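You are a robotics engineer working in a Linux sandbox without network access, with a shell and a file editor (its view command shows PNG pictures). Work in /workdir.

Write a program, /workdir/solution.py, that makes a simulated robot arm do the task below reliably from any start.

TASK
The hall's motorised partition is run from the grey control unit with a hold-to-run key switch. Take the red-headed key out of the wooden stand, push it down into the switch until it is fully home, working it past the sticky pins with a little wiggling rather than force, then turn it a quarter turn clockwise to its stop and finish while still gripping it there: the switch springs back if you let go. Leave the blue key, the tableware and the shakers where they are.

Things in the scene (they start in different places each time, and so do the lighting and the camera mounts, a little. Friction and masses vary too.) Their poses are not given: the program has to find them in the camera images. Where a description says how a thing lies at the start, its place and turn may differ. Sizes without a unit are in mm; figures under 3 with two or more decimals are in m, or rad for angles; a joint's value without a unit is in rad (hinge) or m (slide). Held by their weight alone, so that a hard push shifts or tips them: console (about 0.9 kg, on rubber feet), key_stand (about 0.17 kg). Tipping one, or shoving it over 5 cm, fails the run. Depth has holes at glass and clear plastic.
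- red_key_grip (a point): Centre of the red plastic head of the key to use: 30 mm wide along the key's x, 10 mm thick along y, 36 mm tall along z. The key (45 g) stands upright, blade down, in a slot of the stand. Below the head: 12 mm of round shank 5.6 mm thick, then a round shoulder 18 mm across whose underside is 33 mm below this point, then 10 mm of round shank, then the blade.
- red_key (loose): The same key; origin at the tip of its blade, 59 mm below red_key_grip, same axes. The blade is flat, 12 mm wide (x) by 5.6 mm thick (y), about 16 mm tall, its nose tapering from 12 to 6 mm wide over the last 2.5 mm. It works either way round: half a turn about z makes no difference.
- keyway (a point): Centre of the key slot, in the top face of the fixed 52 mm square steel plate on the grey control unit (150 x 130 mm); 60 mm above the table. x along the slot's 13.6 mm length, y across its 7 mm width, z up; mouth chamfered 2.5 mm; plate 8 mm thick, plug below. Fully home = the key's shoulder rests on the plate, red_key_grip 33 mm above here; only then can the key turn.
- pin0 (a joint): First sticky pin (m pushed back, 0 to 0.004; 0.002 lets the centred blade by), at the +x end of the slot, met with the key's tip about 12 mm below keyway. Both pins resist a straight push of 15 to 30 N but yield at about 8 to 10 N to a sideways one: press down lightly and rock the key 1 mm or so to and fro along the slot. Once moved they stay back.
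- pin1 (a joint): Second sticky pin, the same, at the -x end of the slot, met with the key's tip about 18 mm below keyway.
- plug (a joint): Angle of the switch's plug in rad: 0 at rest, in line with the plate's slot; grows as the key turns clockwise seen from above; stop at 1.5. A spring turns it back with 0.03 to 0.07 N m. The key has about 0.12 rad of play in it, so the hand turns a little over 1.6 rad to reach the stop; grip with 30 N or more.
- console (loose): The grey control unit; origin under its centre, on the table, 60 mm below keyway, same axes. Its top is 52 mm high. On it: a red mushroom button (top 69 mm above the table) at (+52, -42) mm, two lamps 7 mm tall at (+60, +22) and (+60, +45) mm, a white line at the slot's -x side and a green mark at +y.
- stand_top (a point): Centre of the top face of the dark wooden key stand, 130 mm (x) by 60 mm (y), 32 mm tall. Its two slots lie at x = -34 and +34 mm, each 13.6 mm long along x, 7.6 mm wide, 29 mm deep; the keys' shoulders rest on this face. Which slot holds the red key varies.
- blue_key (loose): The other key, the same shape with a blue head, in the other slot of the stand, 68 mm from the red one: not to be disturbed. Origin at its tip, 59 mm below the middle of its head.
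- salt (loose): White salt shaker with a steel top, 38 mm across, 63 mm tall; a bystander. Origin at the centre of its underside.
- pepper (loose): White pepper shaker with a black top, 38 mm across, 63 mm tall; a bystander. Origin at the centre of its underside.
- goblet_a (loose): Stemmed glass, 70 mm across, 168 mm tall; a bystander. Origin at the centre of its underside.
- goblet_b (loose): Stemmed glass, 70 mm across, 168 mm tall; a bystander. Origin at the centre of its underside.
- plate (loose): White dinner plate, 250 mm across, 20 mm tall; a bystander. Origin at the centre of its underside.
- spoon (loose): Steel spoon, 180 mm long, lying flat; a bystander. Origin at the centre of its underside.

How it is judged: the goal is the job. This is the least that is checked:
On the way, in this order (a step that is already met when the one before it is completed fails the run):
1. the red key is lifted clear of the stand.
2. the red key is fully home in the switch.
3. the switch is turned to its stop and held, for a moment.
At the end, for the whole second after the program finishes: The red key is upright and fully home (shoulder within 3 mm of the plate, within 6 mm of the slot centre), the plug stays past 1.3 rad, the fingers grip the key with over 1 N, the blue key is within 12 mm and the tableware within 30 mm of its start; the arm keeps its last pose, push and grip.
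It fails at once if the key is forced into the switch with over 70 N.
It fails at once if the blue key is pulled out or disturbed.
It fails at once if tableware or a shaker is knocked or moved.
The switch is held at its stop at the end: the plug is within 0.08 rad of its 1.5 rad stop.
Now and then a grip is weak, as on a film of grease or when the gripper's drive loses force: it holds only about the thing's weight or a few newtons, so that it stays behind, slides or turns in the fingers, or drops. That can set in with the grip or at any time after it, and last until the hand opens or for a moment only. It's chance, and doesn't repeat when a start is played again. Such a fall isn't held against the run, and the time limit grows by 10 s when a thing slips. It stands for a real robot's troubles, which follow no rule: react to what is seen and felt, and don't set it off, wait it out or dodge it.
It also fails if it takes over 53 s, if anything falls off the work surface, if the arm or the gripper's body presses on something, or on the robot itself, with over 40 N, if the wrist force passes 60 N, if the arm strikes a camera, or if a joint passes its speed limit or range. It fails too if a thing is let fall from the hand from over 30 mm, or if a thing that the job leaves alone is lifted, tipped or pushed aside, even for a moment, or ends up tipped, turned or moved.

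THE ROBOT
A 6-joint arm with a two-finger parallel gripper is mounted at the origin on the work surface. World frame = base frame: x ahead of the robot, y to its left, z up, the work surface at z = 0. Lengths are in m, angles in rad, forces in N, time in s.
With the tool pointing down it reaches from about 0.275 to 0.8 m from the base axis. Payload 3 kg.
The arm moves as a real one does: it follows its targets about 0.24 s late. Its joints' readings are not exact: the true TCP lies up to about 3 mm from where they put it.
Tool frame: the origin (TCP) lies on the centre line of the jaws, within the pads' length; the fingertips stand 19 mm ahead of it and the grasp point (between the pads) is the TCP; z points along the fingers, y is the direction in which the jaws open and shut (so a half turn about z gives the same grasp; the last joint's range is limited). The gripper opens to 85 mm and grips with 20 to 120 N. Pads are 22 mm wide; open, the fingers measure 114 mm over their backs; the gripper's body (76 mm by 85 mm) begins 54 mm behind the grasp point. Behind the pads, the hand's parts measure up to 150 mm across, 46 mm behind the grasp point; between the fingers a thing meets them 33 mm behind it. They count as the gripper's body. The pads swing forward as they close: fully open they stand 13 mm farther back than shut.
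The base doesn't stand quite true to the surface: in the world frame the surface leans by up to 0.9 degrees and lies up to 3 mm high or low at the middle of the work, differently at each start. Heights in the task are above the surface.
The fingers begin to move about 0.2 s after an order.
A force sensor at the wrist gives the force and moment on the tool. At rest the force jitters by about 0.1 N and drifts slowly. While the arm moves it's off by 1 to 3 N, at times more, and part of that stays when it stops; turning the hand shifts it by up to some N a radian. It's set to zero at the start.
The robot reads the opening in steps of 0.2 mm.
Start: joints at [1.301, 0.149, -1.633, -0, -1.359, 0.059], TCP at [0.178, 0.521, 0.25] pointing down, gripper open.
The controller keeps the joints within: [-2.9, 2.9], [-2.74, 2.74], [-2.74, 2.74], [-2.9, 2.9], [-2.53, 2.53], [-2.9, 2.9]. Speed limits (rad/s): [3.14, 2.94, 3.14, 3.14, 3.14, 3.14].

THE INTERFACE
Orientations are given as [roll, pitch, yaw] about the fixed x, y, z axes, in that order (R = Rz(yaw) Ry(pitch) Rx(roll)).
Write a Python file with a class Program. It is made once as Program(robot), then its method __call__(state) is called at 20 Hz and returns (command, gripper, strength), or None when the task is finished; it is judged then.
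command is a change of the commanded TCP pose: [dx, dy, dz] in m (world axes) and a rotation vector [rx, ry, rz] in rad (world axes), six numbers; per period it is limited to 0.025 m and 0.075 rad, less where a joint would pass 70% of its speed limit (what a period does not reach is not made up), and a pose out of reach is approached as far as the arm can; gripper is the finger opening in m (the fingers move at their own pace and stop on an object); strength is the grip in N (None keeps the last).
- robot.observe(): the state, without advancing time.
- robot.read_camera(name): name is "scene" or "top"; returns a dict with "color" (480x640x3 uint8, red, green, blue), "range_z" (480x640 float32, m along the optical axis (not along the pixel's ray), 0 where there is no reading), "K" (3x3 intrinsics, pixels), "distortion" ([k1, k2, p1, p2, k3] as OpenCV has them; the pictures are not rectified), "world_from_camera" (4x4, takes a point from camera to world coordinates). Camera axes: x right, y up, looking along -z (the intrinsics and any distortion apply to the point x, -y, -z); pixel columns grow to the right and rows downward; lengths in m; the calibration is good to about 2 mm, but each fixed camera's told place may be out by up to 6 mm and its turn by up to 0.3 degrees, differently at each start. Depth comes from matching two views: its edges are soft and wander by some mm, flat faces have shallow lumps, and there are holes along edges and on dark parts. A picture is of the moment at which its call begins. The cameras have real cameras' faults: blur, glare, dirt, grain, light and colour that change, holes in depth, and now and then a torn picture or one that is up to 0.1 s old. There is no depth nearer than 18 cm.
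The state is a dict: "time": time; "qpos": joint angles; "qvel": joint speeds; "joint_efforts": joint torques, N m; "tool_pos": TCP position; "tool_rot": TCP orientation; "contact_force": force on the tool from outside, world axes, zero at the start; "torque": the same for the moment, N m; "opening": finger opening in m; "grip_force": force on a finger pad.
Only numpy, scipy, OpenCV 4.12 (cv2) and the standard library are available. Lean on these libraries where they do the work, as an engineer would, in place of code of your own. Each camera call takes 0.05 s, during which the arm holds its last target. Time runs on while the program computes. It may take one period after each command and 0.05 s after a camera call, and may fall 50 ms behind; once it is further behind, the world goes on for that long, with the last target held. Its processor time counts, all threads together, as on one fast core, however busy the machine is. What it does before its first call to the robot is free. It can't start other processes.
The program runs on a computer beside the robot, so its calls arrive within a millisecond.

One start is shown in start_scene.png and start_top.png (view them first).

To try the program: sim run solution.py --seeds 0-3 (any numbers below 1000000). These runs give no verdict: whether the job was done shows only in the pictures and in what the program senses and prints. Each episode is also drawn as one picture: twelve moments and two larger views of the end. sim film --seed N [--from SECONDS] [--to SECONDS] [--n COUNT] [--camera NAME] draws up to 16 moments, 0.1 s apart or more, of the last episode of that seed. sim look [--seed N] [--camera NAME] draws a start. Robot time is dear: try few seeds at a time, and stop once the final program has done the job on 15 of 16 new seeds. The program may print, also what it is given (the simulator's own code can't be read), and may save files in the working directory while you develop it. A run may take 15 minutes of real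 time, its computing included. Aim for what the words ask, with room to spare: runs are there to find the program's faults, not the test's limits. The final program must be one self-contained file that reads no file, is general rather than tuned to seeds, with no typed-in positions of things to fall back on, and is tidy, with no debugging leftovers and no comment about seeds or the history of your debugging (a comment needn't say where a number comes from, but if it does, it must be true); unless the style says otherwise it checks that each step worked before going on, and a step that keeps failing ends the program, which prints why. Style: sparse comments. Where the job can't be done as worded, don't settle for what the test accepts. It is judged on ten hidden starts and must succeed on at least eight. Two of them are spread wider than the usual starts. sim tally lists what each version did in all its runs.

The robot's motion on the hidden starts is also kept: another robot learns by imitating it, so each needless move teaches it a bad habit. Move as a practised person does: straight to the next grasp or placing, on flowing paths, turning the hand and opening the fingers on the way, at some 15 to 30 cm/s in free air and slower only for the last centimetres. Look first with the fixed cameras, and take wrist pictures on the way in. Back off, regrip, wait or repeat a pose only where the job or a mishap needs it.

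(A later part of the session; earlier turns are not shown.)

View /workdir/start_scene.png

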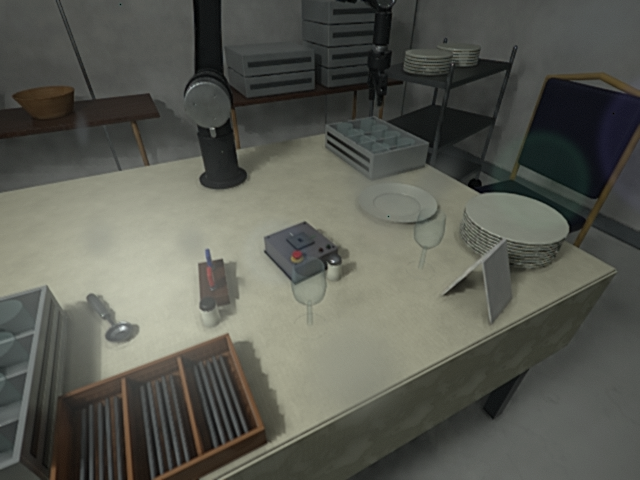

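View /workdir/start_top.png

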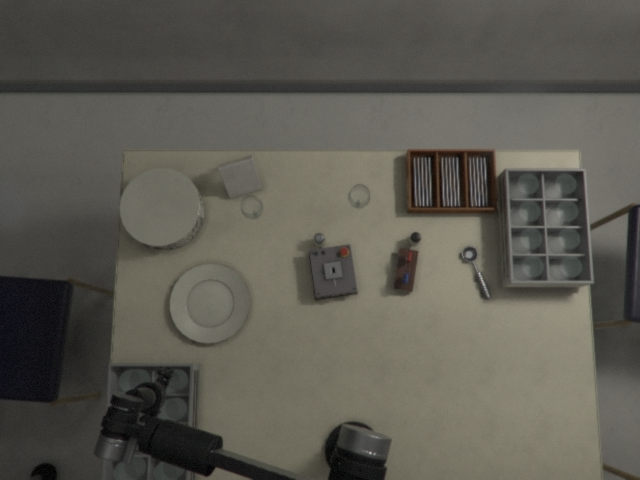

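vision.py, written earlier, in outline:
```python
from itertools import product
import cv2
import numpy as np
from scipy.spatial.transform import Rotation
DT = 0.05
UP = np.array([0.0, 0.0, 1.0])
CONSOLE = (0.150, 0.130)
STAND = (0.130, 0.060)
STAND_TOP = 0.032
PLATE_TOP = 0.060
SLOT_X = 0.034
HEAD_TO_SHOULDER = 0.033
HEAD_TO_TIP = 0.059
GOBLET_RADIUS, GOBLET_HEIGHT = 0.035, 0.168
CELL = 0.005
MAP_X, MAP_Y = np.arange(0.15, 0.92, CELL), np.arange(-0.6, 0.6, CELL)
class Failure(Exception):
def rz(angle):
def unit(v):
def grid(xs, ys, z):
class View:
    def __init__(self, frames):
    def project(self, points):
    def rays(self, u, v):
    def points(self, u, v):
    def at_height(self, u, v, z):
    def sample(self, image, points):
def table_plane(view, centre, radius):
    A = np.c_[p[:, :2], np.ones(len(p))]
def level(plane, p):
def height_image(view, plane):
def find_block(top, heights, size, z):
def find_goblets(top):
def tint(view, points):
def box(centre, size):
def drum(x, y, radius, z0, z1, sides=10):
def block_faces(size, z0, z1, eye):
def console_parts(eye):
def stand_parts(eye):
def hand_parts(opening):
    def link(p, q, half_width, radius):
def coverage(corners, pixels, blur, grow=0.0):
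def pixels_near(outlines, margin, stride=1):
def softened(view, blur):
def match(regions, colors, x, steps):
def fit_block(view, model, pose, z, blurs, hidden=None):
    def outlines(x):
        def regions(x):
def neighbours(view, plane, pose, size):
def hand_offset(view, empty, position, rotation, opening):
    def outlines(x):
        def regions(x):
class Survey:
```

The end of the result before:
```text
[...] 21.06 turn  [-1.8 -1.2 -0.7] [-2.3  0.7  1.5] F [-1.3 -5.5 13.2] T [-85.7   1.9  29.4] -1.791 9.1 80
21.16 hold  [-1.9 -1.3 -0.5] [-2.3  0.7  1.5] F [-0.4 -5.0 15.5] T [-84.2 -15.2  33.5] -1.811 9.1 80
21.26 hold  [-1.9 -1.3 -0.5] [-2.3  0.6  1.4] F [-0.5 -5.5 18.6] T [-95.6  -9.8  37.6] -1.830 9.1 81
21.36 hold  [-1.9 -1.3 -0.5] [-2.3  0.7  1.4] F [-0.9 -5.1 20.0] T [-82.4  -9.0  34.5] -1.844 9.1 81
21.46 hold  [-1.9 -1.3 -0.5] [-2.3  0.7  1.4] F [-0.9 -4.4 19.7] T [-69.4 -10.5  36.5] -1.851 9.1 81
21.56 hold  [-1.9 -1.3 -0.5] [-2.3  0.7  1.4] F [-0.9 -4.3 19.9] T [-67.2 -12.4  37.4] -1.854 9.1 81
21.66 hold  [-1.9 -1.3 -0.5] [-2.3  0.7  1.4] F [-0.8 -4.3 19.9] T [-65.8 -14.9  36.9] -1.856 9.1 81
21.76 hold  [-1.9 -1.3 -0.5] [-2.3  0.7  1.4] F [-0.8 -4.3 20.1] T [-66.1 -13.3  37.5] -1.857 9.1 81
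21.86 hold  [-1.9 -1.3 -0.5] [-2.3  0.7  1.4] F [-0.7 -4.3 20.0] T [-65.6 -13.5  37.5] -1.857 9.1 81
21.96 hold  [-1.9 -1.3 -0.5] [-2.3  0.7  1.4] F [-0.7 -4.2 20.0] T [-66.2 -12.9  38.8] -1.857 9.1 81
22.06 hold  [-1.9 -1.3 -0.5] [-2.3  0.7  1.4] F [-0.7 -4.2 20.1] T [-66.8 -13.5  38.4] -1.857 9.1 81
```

```bash
cd /workdir; cat > v8.py <<'E'
from vision import *
import pickle,glob
rows=[]
for f in sorted(glob.glob('d3/*')):
    D,log,info=pickle.load(open(f,'rb'));row=[]
    for d in D[2:]:
      for n in (1,3):
        v=View(d['scene'][:n]);p=d['st']['tool_pos'];u,w=v.project(p-[0,0,.01]).astype(int);sl=np.s_[w-35:w+35,u-30:u+30]
        im=v.color[sl][...,::-1];row.append((np.clip(im/np.percentile(im,95),0,1)**.7*255).astype(np.uint8))
    rows.append(np.hstack(row))
cv2.imwrite('o0.png',cv2.resize(np.vstack(rows),None,fx=7,fy=7,interpolation=cv2.INTER_CUBIC))
E
python3 v8.py
```

View /workdir/o0.png

View /workdir/pics/film_16_0.png

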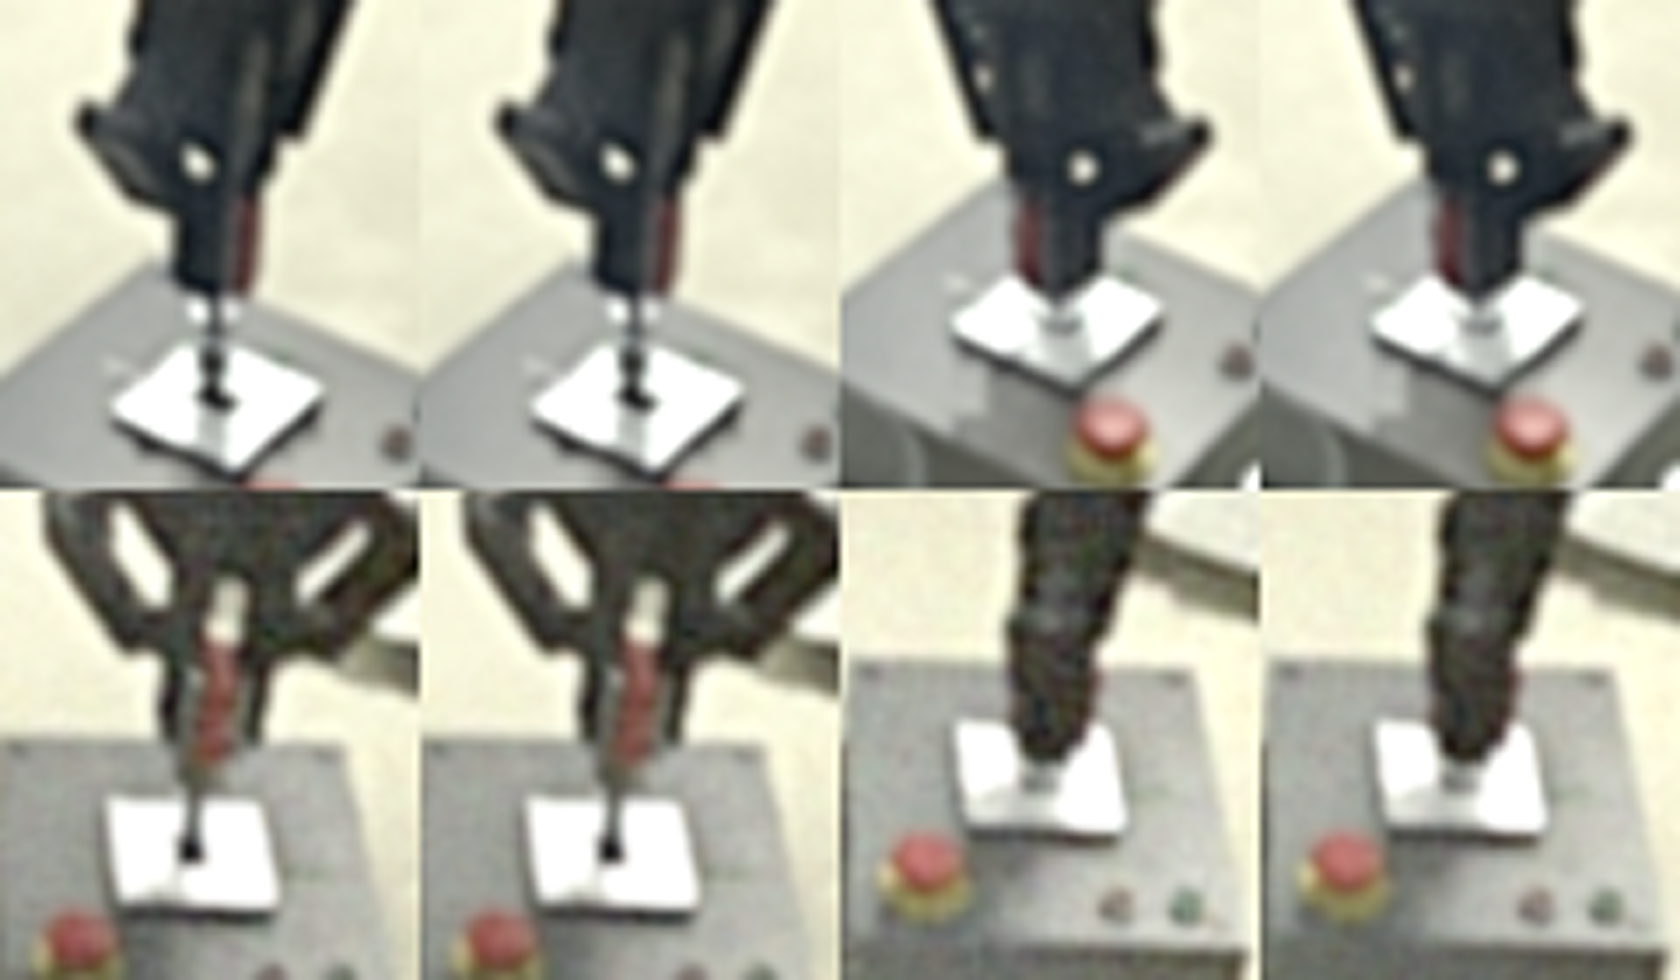

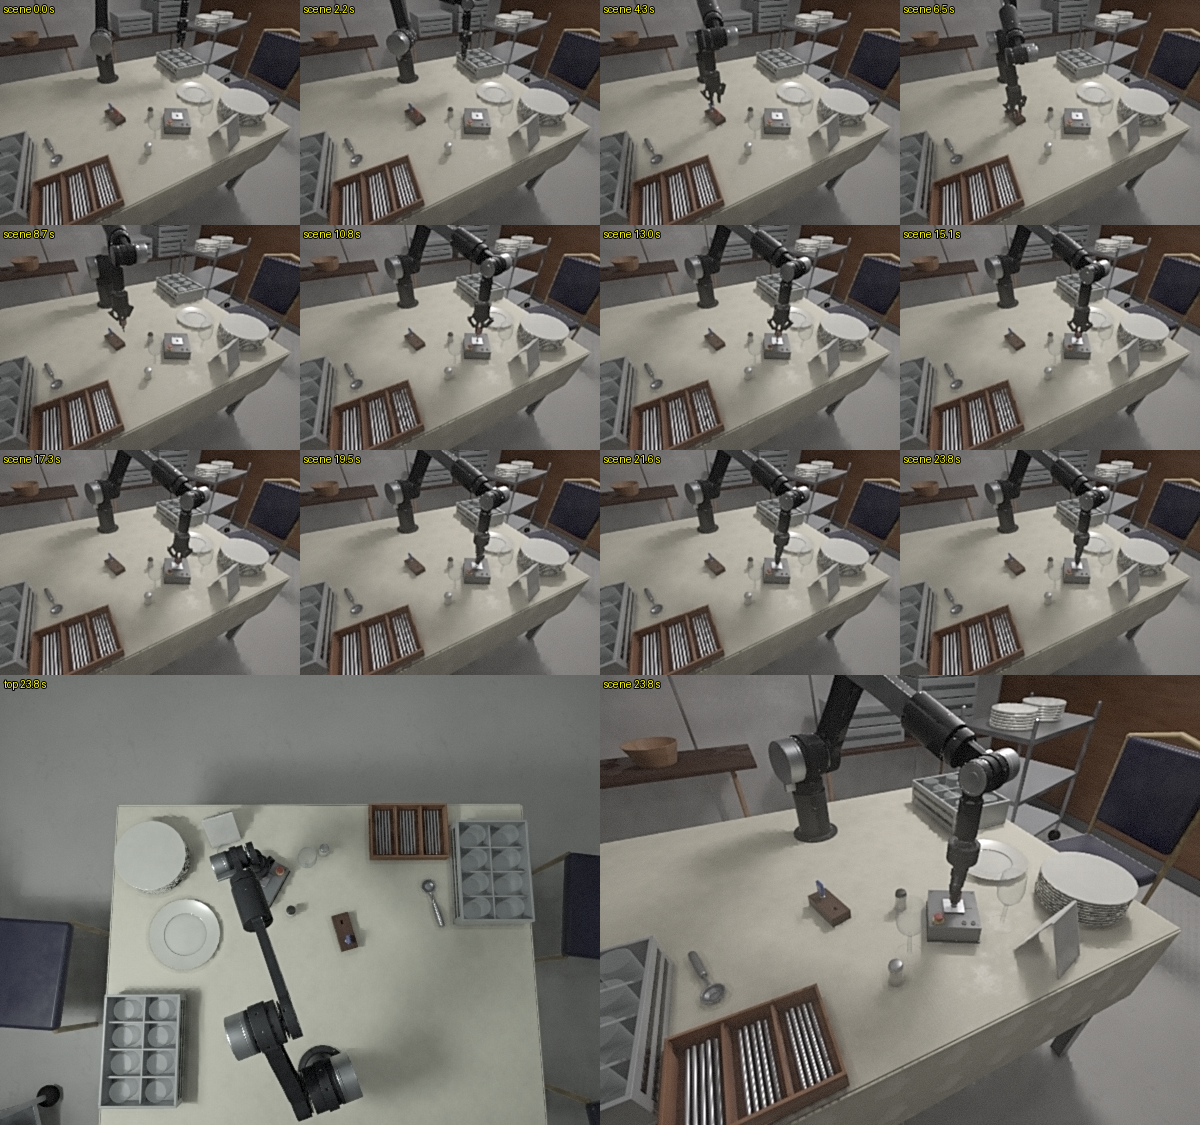

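```bash
cd /workdir; cat > control.py <<'E'


def redness(view):
    red, green, blue = np.moveaxis(view.color, -1, 0)
    return (red - np.maximum(green, blue)) / (red + green + blue + 30)


def head_rise(view, centre, yaw):
    """How far above centre (camera's frame) an upright key's head is, by its near edge; None if not seen."""
    axes = rz(yaw)
    edge = centre + 0.014 * axes[:, 0] * np.sign((view.eye - centre) @ axes[:, 0])
    side = unit(np.cross(view.eye - centre, UP))
    rises, shifts = np.arange(-0.06, 0.0505, 0.001), np.arange(-0.008, 0.0085, 0.002)
    red = view.sample(redness(view), edge + rises[:, None, None] * UP + shifts[None, :, None] * side)
    red = red.max(1)
    peak = np.sort(red)[-15]
    if peak < np.median(red[-20:]) + 0.04:
        return None
    strip = np.clip(red / peak, 0, 1) - 0.5
    lower_end = np.convolve(strip, np.r_[np.ones(36), -np.ones(6)], "valid").argmax() + 6
    return rises[lower_end] + 0.018


# ---------------------------------------------------------------- motion

CRUISE = 0.28
GRIP = 70
OPEN = 0.032
CARRY_HEIGHT = 0.160
PRESS = 9.0
STOP_ANGLE = 1.62


def upright(yaw):
    return Rotation.from_euler("xyz", [np.pi, 0, yaw])


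def nearest_half_turn(yaw, reference):
    return reference + (yaw - reference + np.pi / 2) % np.pi - np.pi / 2


def ease(t, duration):
    """Share of a move done at time t, with ramps of speed at both ends."""
    ramp = min(0.5, duration / 2)
    t = np.clip(t, 0, duration)
    speeding, slowing = min(t, ramp), max(t - duration + ramp, 0)
    return (t - speeding + (speeding ** 2 - slowing ** 2) / (2 * ramp)) / (duration - ramp)


def detour(start, goal, goblets):
    """The smallest sideways bow that keeps the hand away from the goblets."""
    normal = unit(np.cross(UP, goal - start) + 1e-9)
    s = np.linspace(0, 1, 30)[:, None]

    def cost(bow):
        path = (start + s * (goal - start) + bow * np.sin(np.pi * s) * normal)[:, :2]
        gaps = [np.linalg.norm(path - g, axis=1) for g in goblets]
        return abs(bow) + 100 * sum(max(0, min(GOBLET_RADIUS + 0.1, gap[0], gap[-1]) - gap.min()) for gap in gaps)

    return normal * min(np.arange(-15, 16) * 0.01, key=cost)


class KeyLost(Exception):
    pass


class Program:
    def __init__(self, robot):
        self.robot = robot
        self.steps = self.job()

    def __call__(self, state):
        self.state = state
        try:
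            return next(self.steps, None)
        except Failure as reason:
            print(f"Stopped: {reason}")
            return None

    # ---- sensing

    @property
    def position(self):
        return np.array(self.state["tool_pos"])

    @property
    def rotation(self):
        return Rotation.from_euler("xyz", self.state["tool_rot"])

    @property
    def weak(self):
        return self.state["grip_force"] < GRIP / 3

    def look(self, camera, frames=1):
        self.state = self.robot.observe()
        return View([self.robot.read_camera(camera) for _ in range(frames)])

    def calibrate(self):
        """Tie the scene camera to the arm by finding the hand in its picture."""
        for _ in range(4):
            view = self.look("scene")
            offset, score = hand_offset(view, self.survey.scene, self.position, self.rotation.as_matrix(),
                                        self.state["opening"])
            print("calib", offset, score) #DEV
            if score > 0.65 and np.linalg.norm(offset) < 0.02:
                return offset
        raise Failure("the hand can't be found in the scene camera's picture")

    def measure_hang(self):
        """How far the held key sits below its proper place in the fingers."""
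        for _ in range(2):
            view = self.look("scene")
            rise = head_rise(view, self.position + self.offset, self.yaw)
            print("rise", rise) #DEV
            if rise is not None:
                return -rise if abs(rise) > 0.005 else 0.0
        return 0.0

    # ---- moving

    def step(self, target, attitude=None):
        attitude = self.attitude if attitude is None else attitude
        command = np.r_[target - self.target, (attitude * self.attitude.inv()).as_rotvec()]
        self.target, self.attitude = np.array(target), attitude
        yield command, self.jaws, GRIP
        if self.holding and self.state["opening"] < 0.005:
            self.holding = False
            raise KeyLost

    def wait(self, done, limit):
        for _ in range(round(limit / DT)):
            if done():
                return
            yield from self.step(self.target)

    def settle(self, tolerance=0.003):
        yield from self.wait(lambda: np.linalg.norm(self.position - self.target) < tolerance, 0.8)

    def move(self, goal, duration, attitude=None):
        start, first = self.target, self.attitude
        turn = np.zeros(3) if attitude is None else (attitude * first.inv()).as_rotvec()
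        for t in np.arange(DT, duration + DT, DT):
            s = ease(t, duration)
            yield from self.step(start + s * (goal - start), Rotation.from_rotvec(s * turn) * first)

    def travel(self, goal, attitude, over):
        """Rise to the height over, cross round the goblets while turning, and sink to goal, in one motion."""
        start, first = self.target, self.attitude
        turn = (attitude * first.inv()).as_rotvec()
        over = max(over, start[2], goal[2])
        across, bow = (goal - start) * [1, 1, 0], detour(start, goal, self.survey.goblets)
        rise = 0.25 + (over - start[2]) / 0.15 if over > start[2] + 0.005 else DT
        cross = 0.5 + max((np.linalg.norm(across) + np.linalg.norm(bow)) / CRUISE, np.linalg.norm(turn), 0.2)
        delay, sink = 0.6 * rise, max(0.6 * cross, 0.7)
        for t in np.arange(DT, delay + cross + DT, DT):
            s = ease(t - delay, cross)
            z = (over - start[2]) * ease(t, rise) + (goal[2] - over) * ease(t - delay - cross + sink, sink)
            yield from self.step(start + s * across + np.sin(np.pi * s) * bow + z * UP,
                                 Rotation.from_rotvec(s * turn) * first)

    def release(self):
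        self.jaws, self.holding = OPEN, False
        yield from self.wait(lambda: self.state["opening"] > OPEN - 0.008, 1.0)

    def grasp(self, head):
        """Close on a key's head; True if it is firmly held."""
        yield from self.move(head, 0.3 + np.linalg.norm(head - self.target) / 0.15)
        yield from self.settle(0.008)
        self.jaws = 0.0
        yield from self.wait(lambda: not self.weak, 0.9)
        print("grasp", self.state["opening"], self.state["grip_force"]) #DEV
        self.holding = 0.006 < self.state["opening"] < 0.014 and not self.weak
        return self.holding

    # ---- the job

    def job(self):
        self.target, self.attitude = self.position, self.rotation
        self.jaws, self.holding = OPEN, False
        self.survey = survey = Survey(self.look("top", 3), self.look("scene", 3))
        self.yaw = nearest_half_turn(survey.key_yaw, np.arctan2(survey.key[1], survey.key[0]) + 0.3)
        yield from self.travel(survey.key + 0.06 * UP, upright(self.yaw), 0)
        yield from self.settle()
        self.offset = self.calibrate()
        self.key, self.keyway = survey.key - self.offset, survey.keyway - self.offset

        for _ in range(4):
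            try:
                yield from self.take_from_stand()
                yield from self.carry()
                yield from self.operate()
                print("The key is home and held at the switch's stop.")
                return
            except KeyLost:
                print("The key slipped out of the fingers.", self.state["time"], self.position)
                yield from self.find_key()
        raise Failure("the key keeps slipping out of the fingers")

    def take_from_stand(self):
        for _ in range(3):
            if (yield from self.grasp(self.key)):
                # A slow start keeps the sticking joints from dragging the stand sideways.
                for speed in np.linspace(0.01, 0.03, 6):
                    yield from self.step(self.target + speed * DT * UP)
                return
            yield from self.release()
        raise Failure("no firm grip on the key in the stand")

    def carry(self):
        bearing = np.arctan2(self.keyway[1], self.keyway[0])
        self.yaw = nearest_half_turn(self.survey.keyway_yaw, np.clip(self.yaw, bearing + 0.5, bearing + 1.2))
        yield from self.travel(np.r_[self.keyway[:2], CARRY_HEIGHT], upright(self.yaw), CARRY_HEIGHT)

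    def find_key(self):
        yield from self.release()
        yield from self.wait(lambda: False, 0.5)
        view = self.look("scene", 3); self.look("top", 3)
        rise = head_rise(view, self.key + self.offset, self.survey.key_yaw)
        print("in stand?", rise) #DEV
        if rise is None or abs(rise) > 0.008:
            raise Failure("the key has fallen")
        self.yaw = nearest_half_turn(self.survey.key_yaw, self.yaw)
        yield from self.travel(self.key + 0.06 * UP, upright(self.yaw), 0)

    def operate(self):
        self.hang = self.measure_hang()
        self.zero = np.array(self.state["contact_force"])
        for _ in range(5):
            seated = yield from self.push_home()
            print("push", seated, self.state["time"], (self.position - self.keyway) @ rz(self.yaw) * 1e3) #DEV
            if seated and (yield from self.turn()):
                return
            yield from self.regrip()
        raise Failure("the key won't go home and turn")

    def yield_sideways(self, force):
        return np.clip(0.0006 * force, -0.004, 0.004) * [DT, DT, 0]

    def push_home(self):
        """Feed the key in under a light press, rocking it past the pins; True once it seems to be home."""
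        home = self.keyway[2] + HEAD_TO_SHOULDER + self.hang
        along, across = rz(self.yaw).T[:2]
        centre, lowest = self.target.copy(), np.inf
        speed = press = stalled = reach = phase = 0.0
        while stalled < 5:
            left = self.position[2] - home
            force = self.state["contact_force"] - self.zero
            if left > 0.03 and np.linalg.norm(force) < 3:
                self.zero = self.zero + 0.3 * force
            press += 0.6 * (max(force[2], 0) - press)
            if left < lowest - 0.0004:
                lowest, stalled = left, 0.0
            elif press > 3 or left < 0.03:
                stalled += DT
            if left < -0.004 or (self.weak and left < 0.016):
                return False
            if press > 4 and (left < 0.0035 and stalled > 0.2 or left < 0.012 and stalled > 2.5):
                return True

            free = np.interp(centre[2] - home, [0, 0.004, 0.02, 0.032, 0.05], [0.005, 0.011, 0.013, 0.02, 0.09])
            speed = min(speed + 0.02, free if press < 3 else min(free, 0.012))
            centre[2] -= speed * np.clip(1 - press / PRESS, -1, 1) * DT
            centre += self.yield_sideways(force)

            # Rock along the slot at the pins; feel about across it too if the tip has missed the mouth.
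            wanted = 0.0015 + 0.0012 * min(stalled, 3) if 0.004 < left < 0.017 or stalled > 0.4 else 0.0
            reach += np.clip(wanted - reach, -0.0005, 0.0005)
            phase += 2 * np.pi * 1.2 * DT if reach > 0 else -phase
            rock = np.sin(phase) * along + (np.cos(phase) * across if left > 0.021 else 0)
            yield from self.step(centre + reach * rock + 0.00012 * press * UP)
        return False

    def turn(self):
        """Turn clockwise until the stop is felt; otherwise turn back and return False."""
        start, rest = self.rotation, self.state["torque"][2]
        self.target_z = None
        angle = speed = 0.0
        running = []
        centre = np.array([*(self.target[:2] + self.position[:2]) / 2, self.position[2] - 0.0003])
        at_stop = 0
        while angle < STOP_ANGLE + 0.4 and not self.weak:
            turned = -(self.rotation * start.inv()).as_rotvec()[2]
            torque = self.state["torque"][2] - rest
            if turned < 1.45:
                running.append(torque)
                if min(running[-2:]) > 0.2:
                    break
            if at_stop or turned >= 1.45 and torque > np.median(running[-8:]) + 0.05:
                at_stop, speed = at_stop + 1, 0.0
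                if at_stop > 12:
                    print("stop", turned, torque, np.median(running[-8:])) #DEV
                    if torque > np.median(running[-8:]) + 0.04:
                        return True
                    at_stop = 0
            else:
                speed = min(speed + 0.15, 1.3, 0.2 + 4 * max(STOP_ANGLE - angle, 0))
            angle += speed * DT
            force = self.state["contact_force"] - self.zero
            centre += self.yield_sideways(force)
            centre[2] += 0.0003 * (force[2] - np.clip(force[2], 1, 8)) * DT
            yield from self.step(centre, upright(self.yaw - angle))
        print("turn failed", angle, self.weak) #DEV
        yield from self.move(self.target, 0.4 + angle, upright(self.yaw))
        yield from self.wait(lambda: (self.rotation * self.attitude.inv()).magnitude() < 0.05, 0.6)
        return False

    def regrip(self):
        """Take a fresh hold of a key that stands in the switch."""
        self.hang = self.measure_hang()
        depth = self.keyway[2] - (self.position[2] - self.hang - HEAD_TO_TIP)
        print("regrip", self.hang, depth) #DEV
        if depth < 0.007:
            yield from self.move(np.r_[self.keyway[:2], self.keyway[2] + HEAD_TO_TIP + self.hang + 0.008], 0.6)
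            return
        for _ in range(3):
            yield from self.release()
            home = np.r_[self.position[:2], self.keyway[2] + HEAD_TO_SHOULDER]
            rise = head_rise(self.look("scene"), home + self.offset, self.yaw)
            print("rise in switch", rise) #DEV
            if rise is None:
                raise KeyLost
            self.hang = 0.0
            if (yield from self.grasp(home + (min(rise, 0.016) if rise > 0.004 else 0.0) * UP)):
                return
        raise Failure("no firm grip on the key in the switch")
E
cat > dev.py <<'E'


import pickle, os, inspect
np.set_printoptions(precision=4,suppress=True,linewidth=200)
_P=Program
class Rob:
    def __init__(s,r): s.r=r; s.pics=[]
    def observe(s): return s.r.observe()
    def read_camera(s,n):
        st=s.r.observe();f=s.r.read_camera(n);s.pics.append((n,st,f));return f
class Program(_P):
    def __init__(s,r):
        s.rob=Rob(r);super().__init__(s.rob);s.log=[]
    def inject(s,c,st,tag): return c
    def __call__(s,st):
        c=super().__call__(st)
        g=s.steps;tag=[]
        while g is not None and hasattr(g,'gi_code'): tag.append(g.gi_code.co_name);g=g.gi_yieldfrom
        tag='/'.join(tag[1:-1])
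        s.log.append((st,s.target.copy(),tag,getattr(s,'zero',np.zeros(3)).copy()))
        if c is None:
            S=s.survey;n=f'{S.keyway[0]*1e3:.0f}_{S.keyway[1]*1e3:.0f}'
            pickle.dump((s.rob.pics,s.log,(s.key,s.keyway,S.key_yaw,S.keyway_yaw,s.offset)),open(f'/workdir/d4/{n}.pkl','wb'))
            L=[l for l in s.log if l[2]=='carry/travel' and l[0]['tool_pos'][2]<s.key[2]+.027]
            print(n,'drag %.1f'%(max([0]+[np.linalg.norm((l[0]['tool_pos']-s.key)[:2]) for l in L])*1e3),'raw',(S.raw[0]*[1e3,1e3,57.3]).round(1).ravel(),np.round(S.raw[1],2),'end',((st['tool_pos']-s.keyway)@rz(S.keyway_yaw)*1e3).round(1),(st['contact_force']-s.log[-1][3]).round(1))
            return None
        return s.inject(c,st,tag)
E
cat > lg.py <<'E'
from vision import *
import pickle,sys
np.set_printoptions(precision=1,suppress=True,linewidth=200,floatmode='fixed',sign=' ')
D,log,info=pickle.load(open('d4/'+sys.argv[1]+'.pkl','rb'));key,way,ky,wy,off=info
for st,p,tag,f0 in log[::int(sys.argv[2])]:
    if not float(sys.argv[3])<st['time']<float(sys.argv[4]):continue
    o,R=(key,rz(ky)) if np.linalg.norm((p-key)[:2])<np.linalg.norm((p-way)[:2]) else (way+[0,0,.033],rz(wy))
    print(f"{st['time']:.2f} {tag[-14:]}",(p-o)@R*1e3,(st['tool_pos']-o)@R*1e3,'F',(st['contact_force']-f0)@R,f"T{st['torque'][2]*100:.0f} {st['tool_rot'][2]-wy:.2f} {st['opening']*1e3:.1f} {st['grip_force']:.0f}")
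E
mkdir -p d4; cat vision.py control.py dev.py > t3.py; sim run t3.py --seeds 0-7
```

```text
seed 0: ran (16.74 s, 0.39 s of it while the program computed)
  peaks (forces smoothed over 0.04 s; joint_speed as a share of its limit): {'wrist_N': 17.55, 'joint_speed': 0.41}
  printed:
    calib [-0.0037 -0.0005  0.0053] 0.9383338
    grasp 0.009264 68.76529097557068
    rise 0.004000000000000042
    push True 12.5917 [ 0.5198  1.615  35.1011]
    stop 1.7375516650404814 0.20882175662836558 0.07519659716896324
    The key is home and held at the switch's stop.
    663_206 drag 4.5 raw [-2.8 -1.3 -1.7 -5.8 -2.8 -0.9] [0.89 0.92] end [ 0.5  1.4 35.1] [ 2.1 -0.8  6.9]
seed 1: ran (16.61 s, 0.36 s of it while the program computed)
  peaks (forces smoothed over 0.04 s; joint_speed as a share of its limit): {'wrist_N': 19.71, 'joint_speed': 0.41}
  printed:
    calib [ 0.0022 -0.0007 -0.0042] 0.8895709
    grasp 0.009264 69.20880675315857
    rise 0.003000000000000041
    push True 12.3583 [ 0.605  -1.6595 33.6591]
    stop 1.76786978549332 0.2141900403902689 0.07857378878684462
    The key is home and held at the switch's stop.
    622_108 drag 4.4 raw [ 10.6 -14.7  -0.4   8.1 -13.9  -0.6] [0.91 0.96] end [ 0.  -1.4 33.7] [3.5 0.6 9.9]
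seed 2: ran (20.59 s, 0.39 s of it while the program computed)
  peaks (forces smoothed over 0.04 s; joint_speed as a share of its limit): {'wrist_N': 34.63, 'joint_speed': 0.41}
  printed:
    calib [-0.0024  0.0038 -0.0036] 0.92066383
    grasp 0.009264 68.75895738601685
    rise 0.00200000000000004
    push True 15.2917 [-1.4849  1.3002 39.3309]
    stop 1.7503438220849497 0.06534190448047944 0.0670006061895818
    stop 1.8356467500821425 0.2104846243202326 0.0670006061895818
    The key is home and held at the switch's stop.
    622_179 drag 4.4 raw [-6.1  0.2 -0.6 -6.8  2.1  0.6] [0.89 0.94] end [-3.2  3.5 40.9] [-0.9 -2.   1.3]
seed 3: ran (48.52 s, 0.37 s of it while the program computed)
  peaks (forces smoothed over 0.04 s; joint_speed as a share of its limit): {'wrist_N': 43.0, 'joint_speed': 0.22}
  printed:
    calib [ 0.0016  0.002  -0.0015] 0.9125873
    grasp 0.009264 68.57645630836487
    rise 0.004000000000000042
    push False 15.4167 [-2.7121  0.5485 59.853 ]
    rise -0.0019999999999999636
    regrip 0.0 -0.0008530341013044326
    push False 22.0667 [-0.4709  0.0333 59.7523]
    rise -0.0029999999999999645
    regrip 0.0 -0.0007522977253621235
    push False 28.6667 [ 3.0609 -0.6551 60.6138]
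    rise 3.8163916471489756e-17
    regrip 0.0 -0.001613821741273315
    push False 37.7667 [-6.2969  0.6798 59.7534]
    rise 3.8163916471489756e-17
    regrip 0.0 -0.0007534275916994335
    push False 46.5667 [-2.203   1.053  59.7184]
    rise -0.0009999999999999627
    regrip 0.0 -0.0007184379045031344
    Stopped: the key won't go home and turn
    429_136 drag 4.5 raw [ 6.7  3.3 -0.8  3.8  5.9 -0.5] [0.81 0.91] end [-4.  -2.3 64.9] [0.4 0.5 0.3]
seed 4: ran (47.03 s, 0.33 s of it while the program computed)
  peaks (forces smoothed over 0.04 s; joint_speed as a share of its limit): {'wrist_N': 50.59, 'joint_speed': 0.25}
  printed:
    calib [-0.0026 -0.0003  0.0035] 0.9419521
    grasp 0.009071000000000001 68.32396745681763
    rise 0.020000000000000056
    push False 16.9333 [ 0.0031  1.4512 34.3438]
    rise 0.02500000000000006
    regrip -0.02500000000000006 -0.0003437741236392289
    push False 23.5333 [ 1.5332  3.747  34.2719]
    rise 0.018000000000000054
    regrip -0.018000000000000054 0.006728124789690981
    push False 30.6333 [ 7.2706  2.556  34.3271]
    rise 0.02400000000000006
    regrip -0.02400000000000006 0.0006729093259427443
    push False 38.5333 [ 7.6092  1.9331 34.285 ]
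    rise 0.02400000000000006
    regrip -0.02400000000000006 0.0007149759485300944
    push False 45.0833 [ 8.5942  3.3589 34.2722]
    rise 0.022000000000000058
    regrip -0.022000000000000058 0.0027278089239947817
    Stopped: the key won't go home and turn
    672_72 drag 3.9 raw [ 6.9  2.1 -0.4 13.1 -1.4  2.6] [0.88 0.64] end [ 2.7 -0.6 39.9] [ 6.3 -0.1 -1.5]
seed 5: ran (29.24 s, 0.34 s of it while the program computed)
  peaks (forces smoothed over 0.04 s; joint_speed as a share of its limit): {'wrist_N': 30.75, 'joint_speed': 0.41}
  printed:
    calib [ 0.0038 -0.0003  0.0021] 0.8920366
    grasp 0.009264 68.79836440086365
    rise 0.001000000000000039
    push True 24.8417 [-0.1386  0.5706 36.4733]
    stop 1.791086022038562 0.0859898856178505 0.03533663193310155
    The key is home and held at the switch's stop.
    666_128 drag 4.5 raw [ 5.3 -1.6 -0.4  8.7 -3.2  1. ] [0.87 0.93] end [ 1.1  2.1 37.6] [-2.1 -1.2 -4.1]
seed 6: ran (35.28 s, 0.33 s of it while the program computed)
  peaks (forces smoothed over 0.04 s; joint_speed as a share of its limit): {'wrist_N': 32.52, 'joint_speed': 0.41}
  printed:
    calib [0.0035 0.0008 0.0015] 0.94249296
    grasp 0.009264 68.75215530395508
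    rise 0.00200000000000004
    push False 14.375 [ 3.943   0.6185 60.3962]
    rise 0.00200000000000004
    regrip 0.0 -0.0013962004880173073
    push True 19.125 [ 1.1242  2.8031 34.5346]
    turn failed 2.0205072127999997 False
    rise 0.00200000000000004
    regrip 0.0 0.024397983195530243
    rise in switch 0.0060000000000000435
    grasp 0.012159 59.41397539805621
    push True 30.125 [ 0.8199 -0.2707 38.5449]
    stop 1.9452270294458112 0.2654805804350356 0.13902487672483743
    The key is home and held at the switch's stop.
    495_168 drag 4.4 raw [ 8.8  2.9 -0.2  2.   4.2  0. ] [0.92 0.82] end [-1.6 -4.3 39.3] [ 1.4 -3.5  1.7]
seed 7: ran (19.01 s, 0.36 s of it while the program computed)
  peaks (forces smoothed over 0.04 s; joint_speed as a share of its limit): {'wrist_N': 15.85, 'joint_speed': 0.41}
  printed:
    calib [0.     0.002  0.0024] 0.9311181
    grasp 0.009264 68.53526473045349
    rise 3.8163916471489756e-17
    push True 14.2083 [-0.3218  2.4074 35.1945]
    stop 1.8707885007471747 0.24823293266033325 0.09351742537264385
    The key is home and held at the switch's stop.
    587_70 drag 4.4 raw [ 2.3  2.1 -0.3  0.4  2.5 -0.5] [0.85 0.91] end [ 0.9  4.1 36.8] [-2.2  0.3  3.3]
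seed 0 drawn, picture: /workdir/pics/film_24_0.png
seed 1 drawn, picture: /workdir/pics/film_24_1.png
seed 2 drawn, picture: /workdir/pics/film_24_2.png
seed 3 drawn, picture: /workdir/pics/film_24_3.png
seed 4 drawn, picture: /workdir/pics/film_24_4.png
seed 5 drawn, picture: /workdir/pics/film_24_5.png
seed 6 drawn, picture: /workdir/pics/film_24_6.png
seed 7 drawn, picture: /workdir/pics/film_24_7.png
8 run
```

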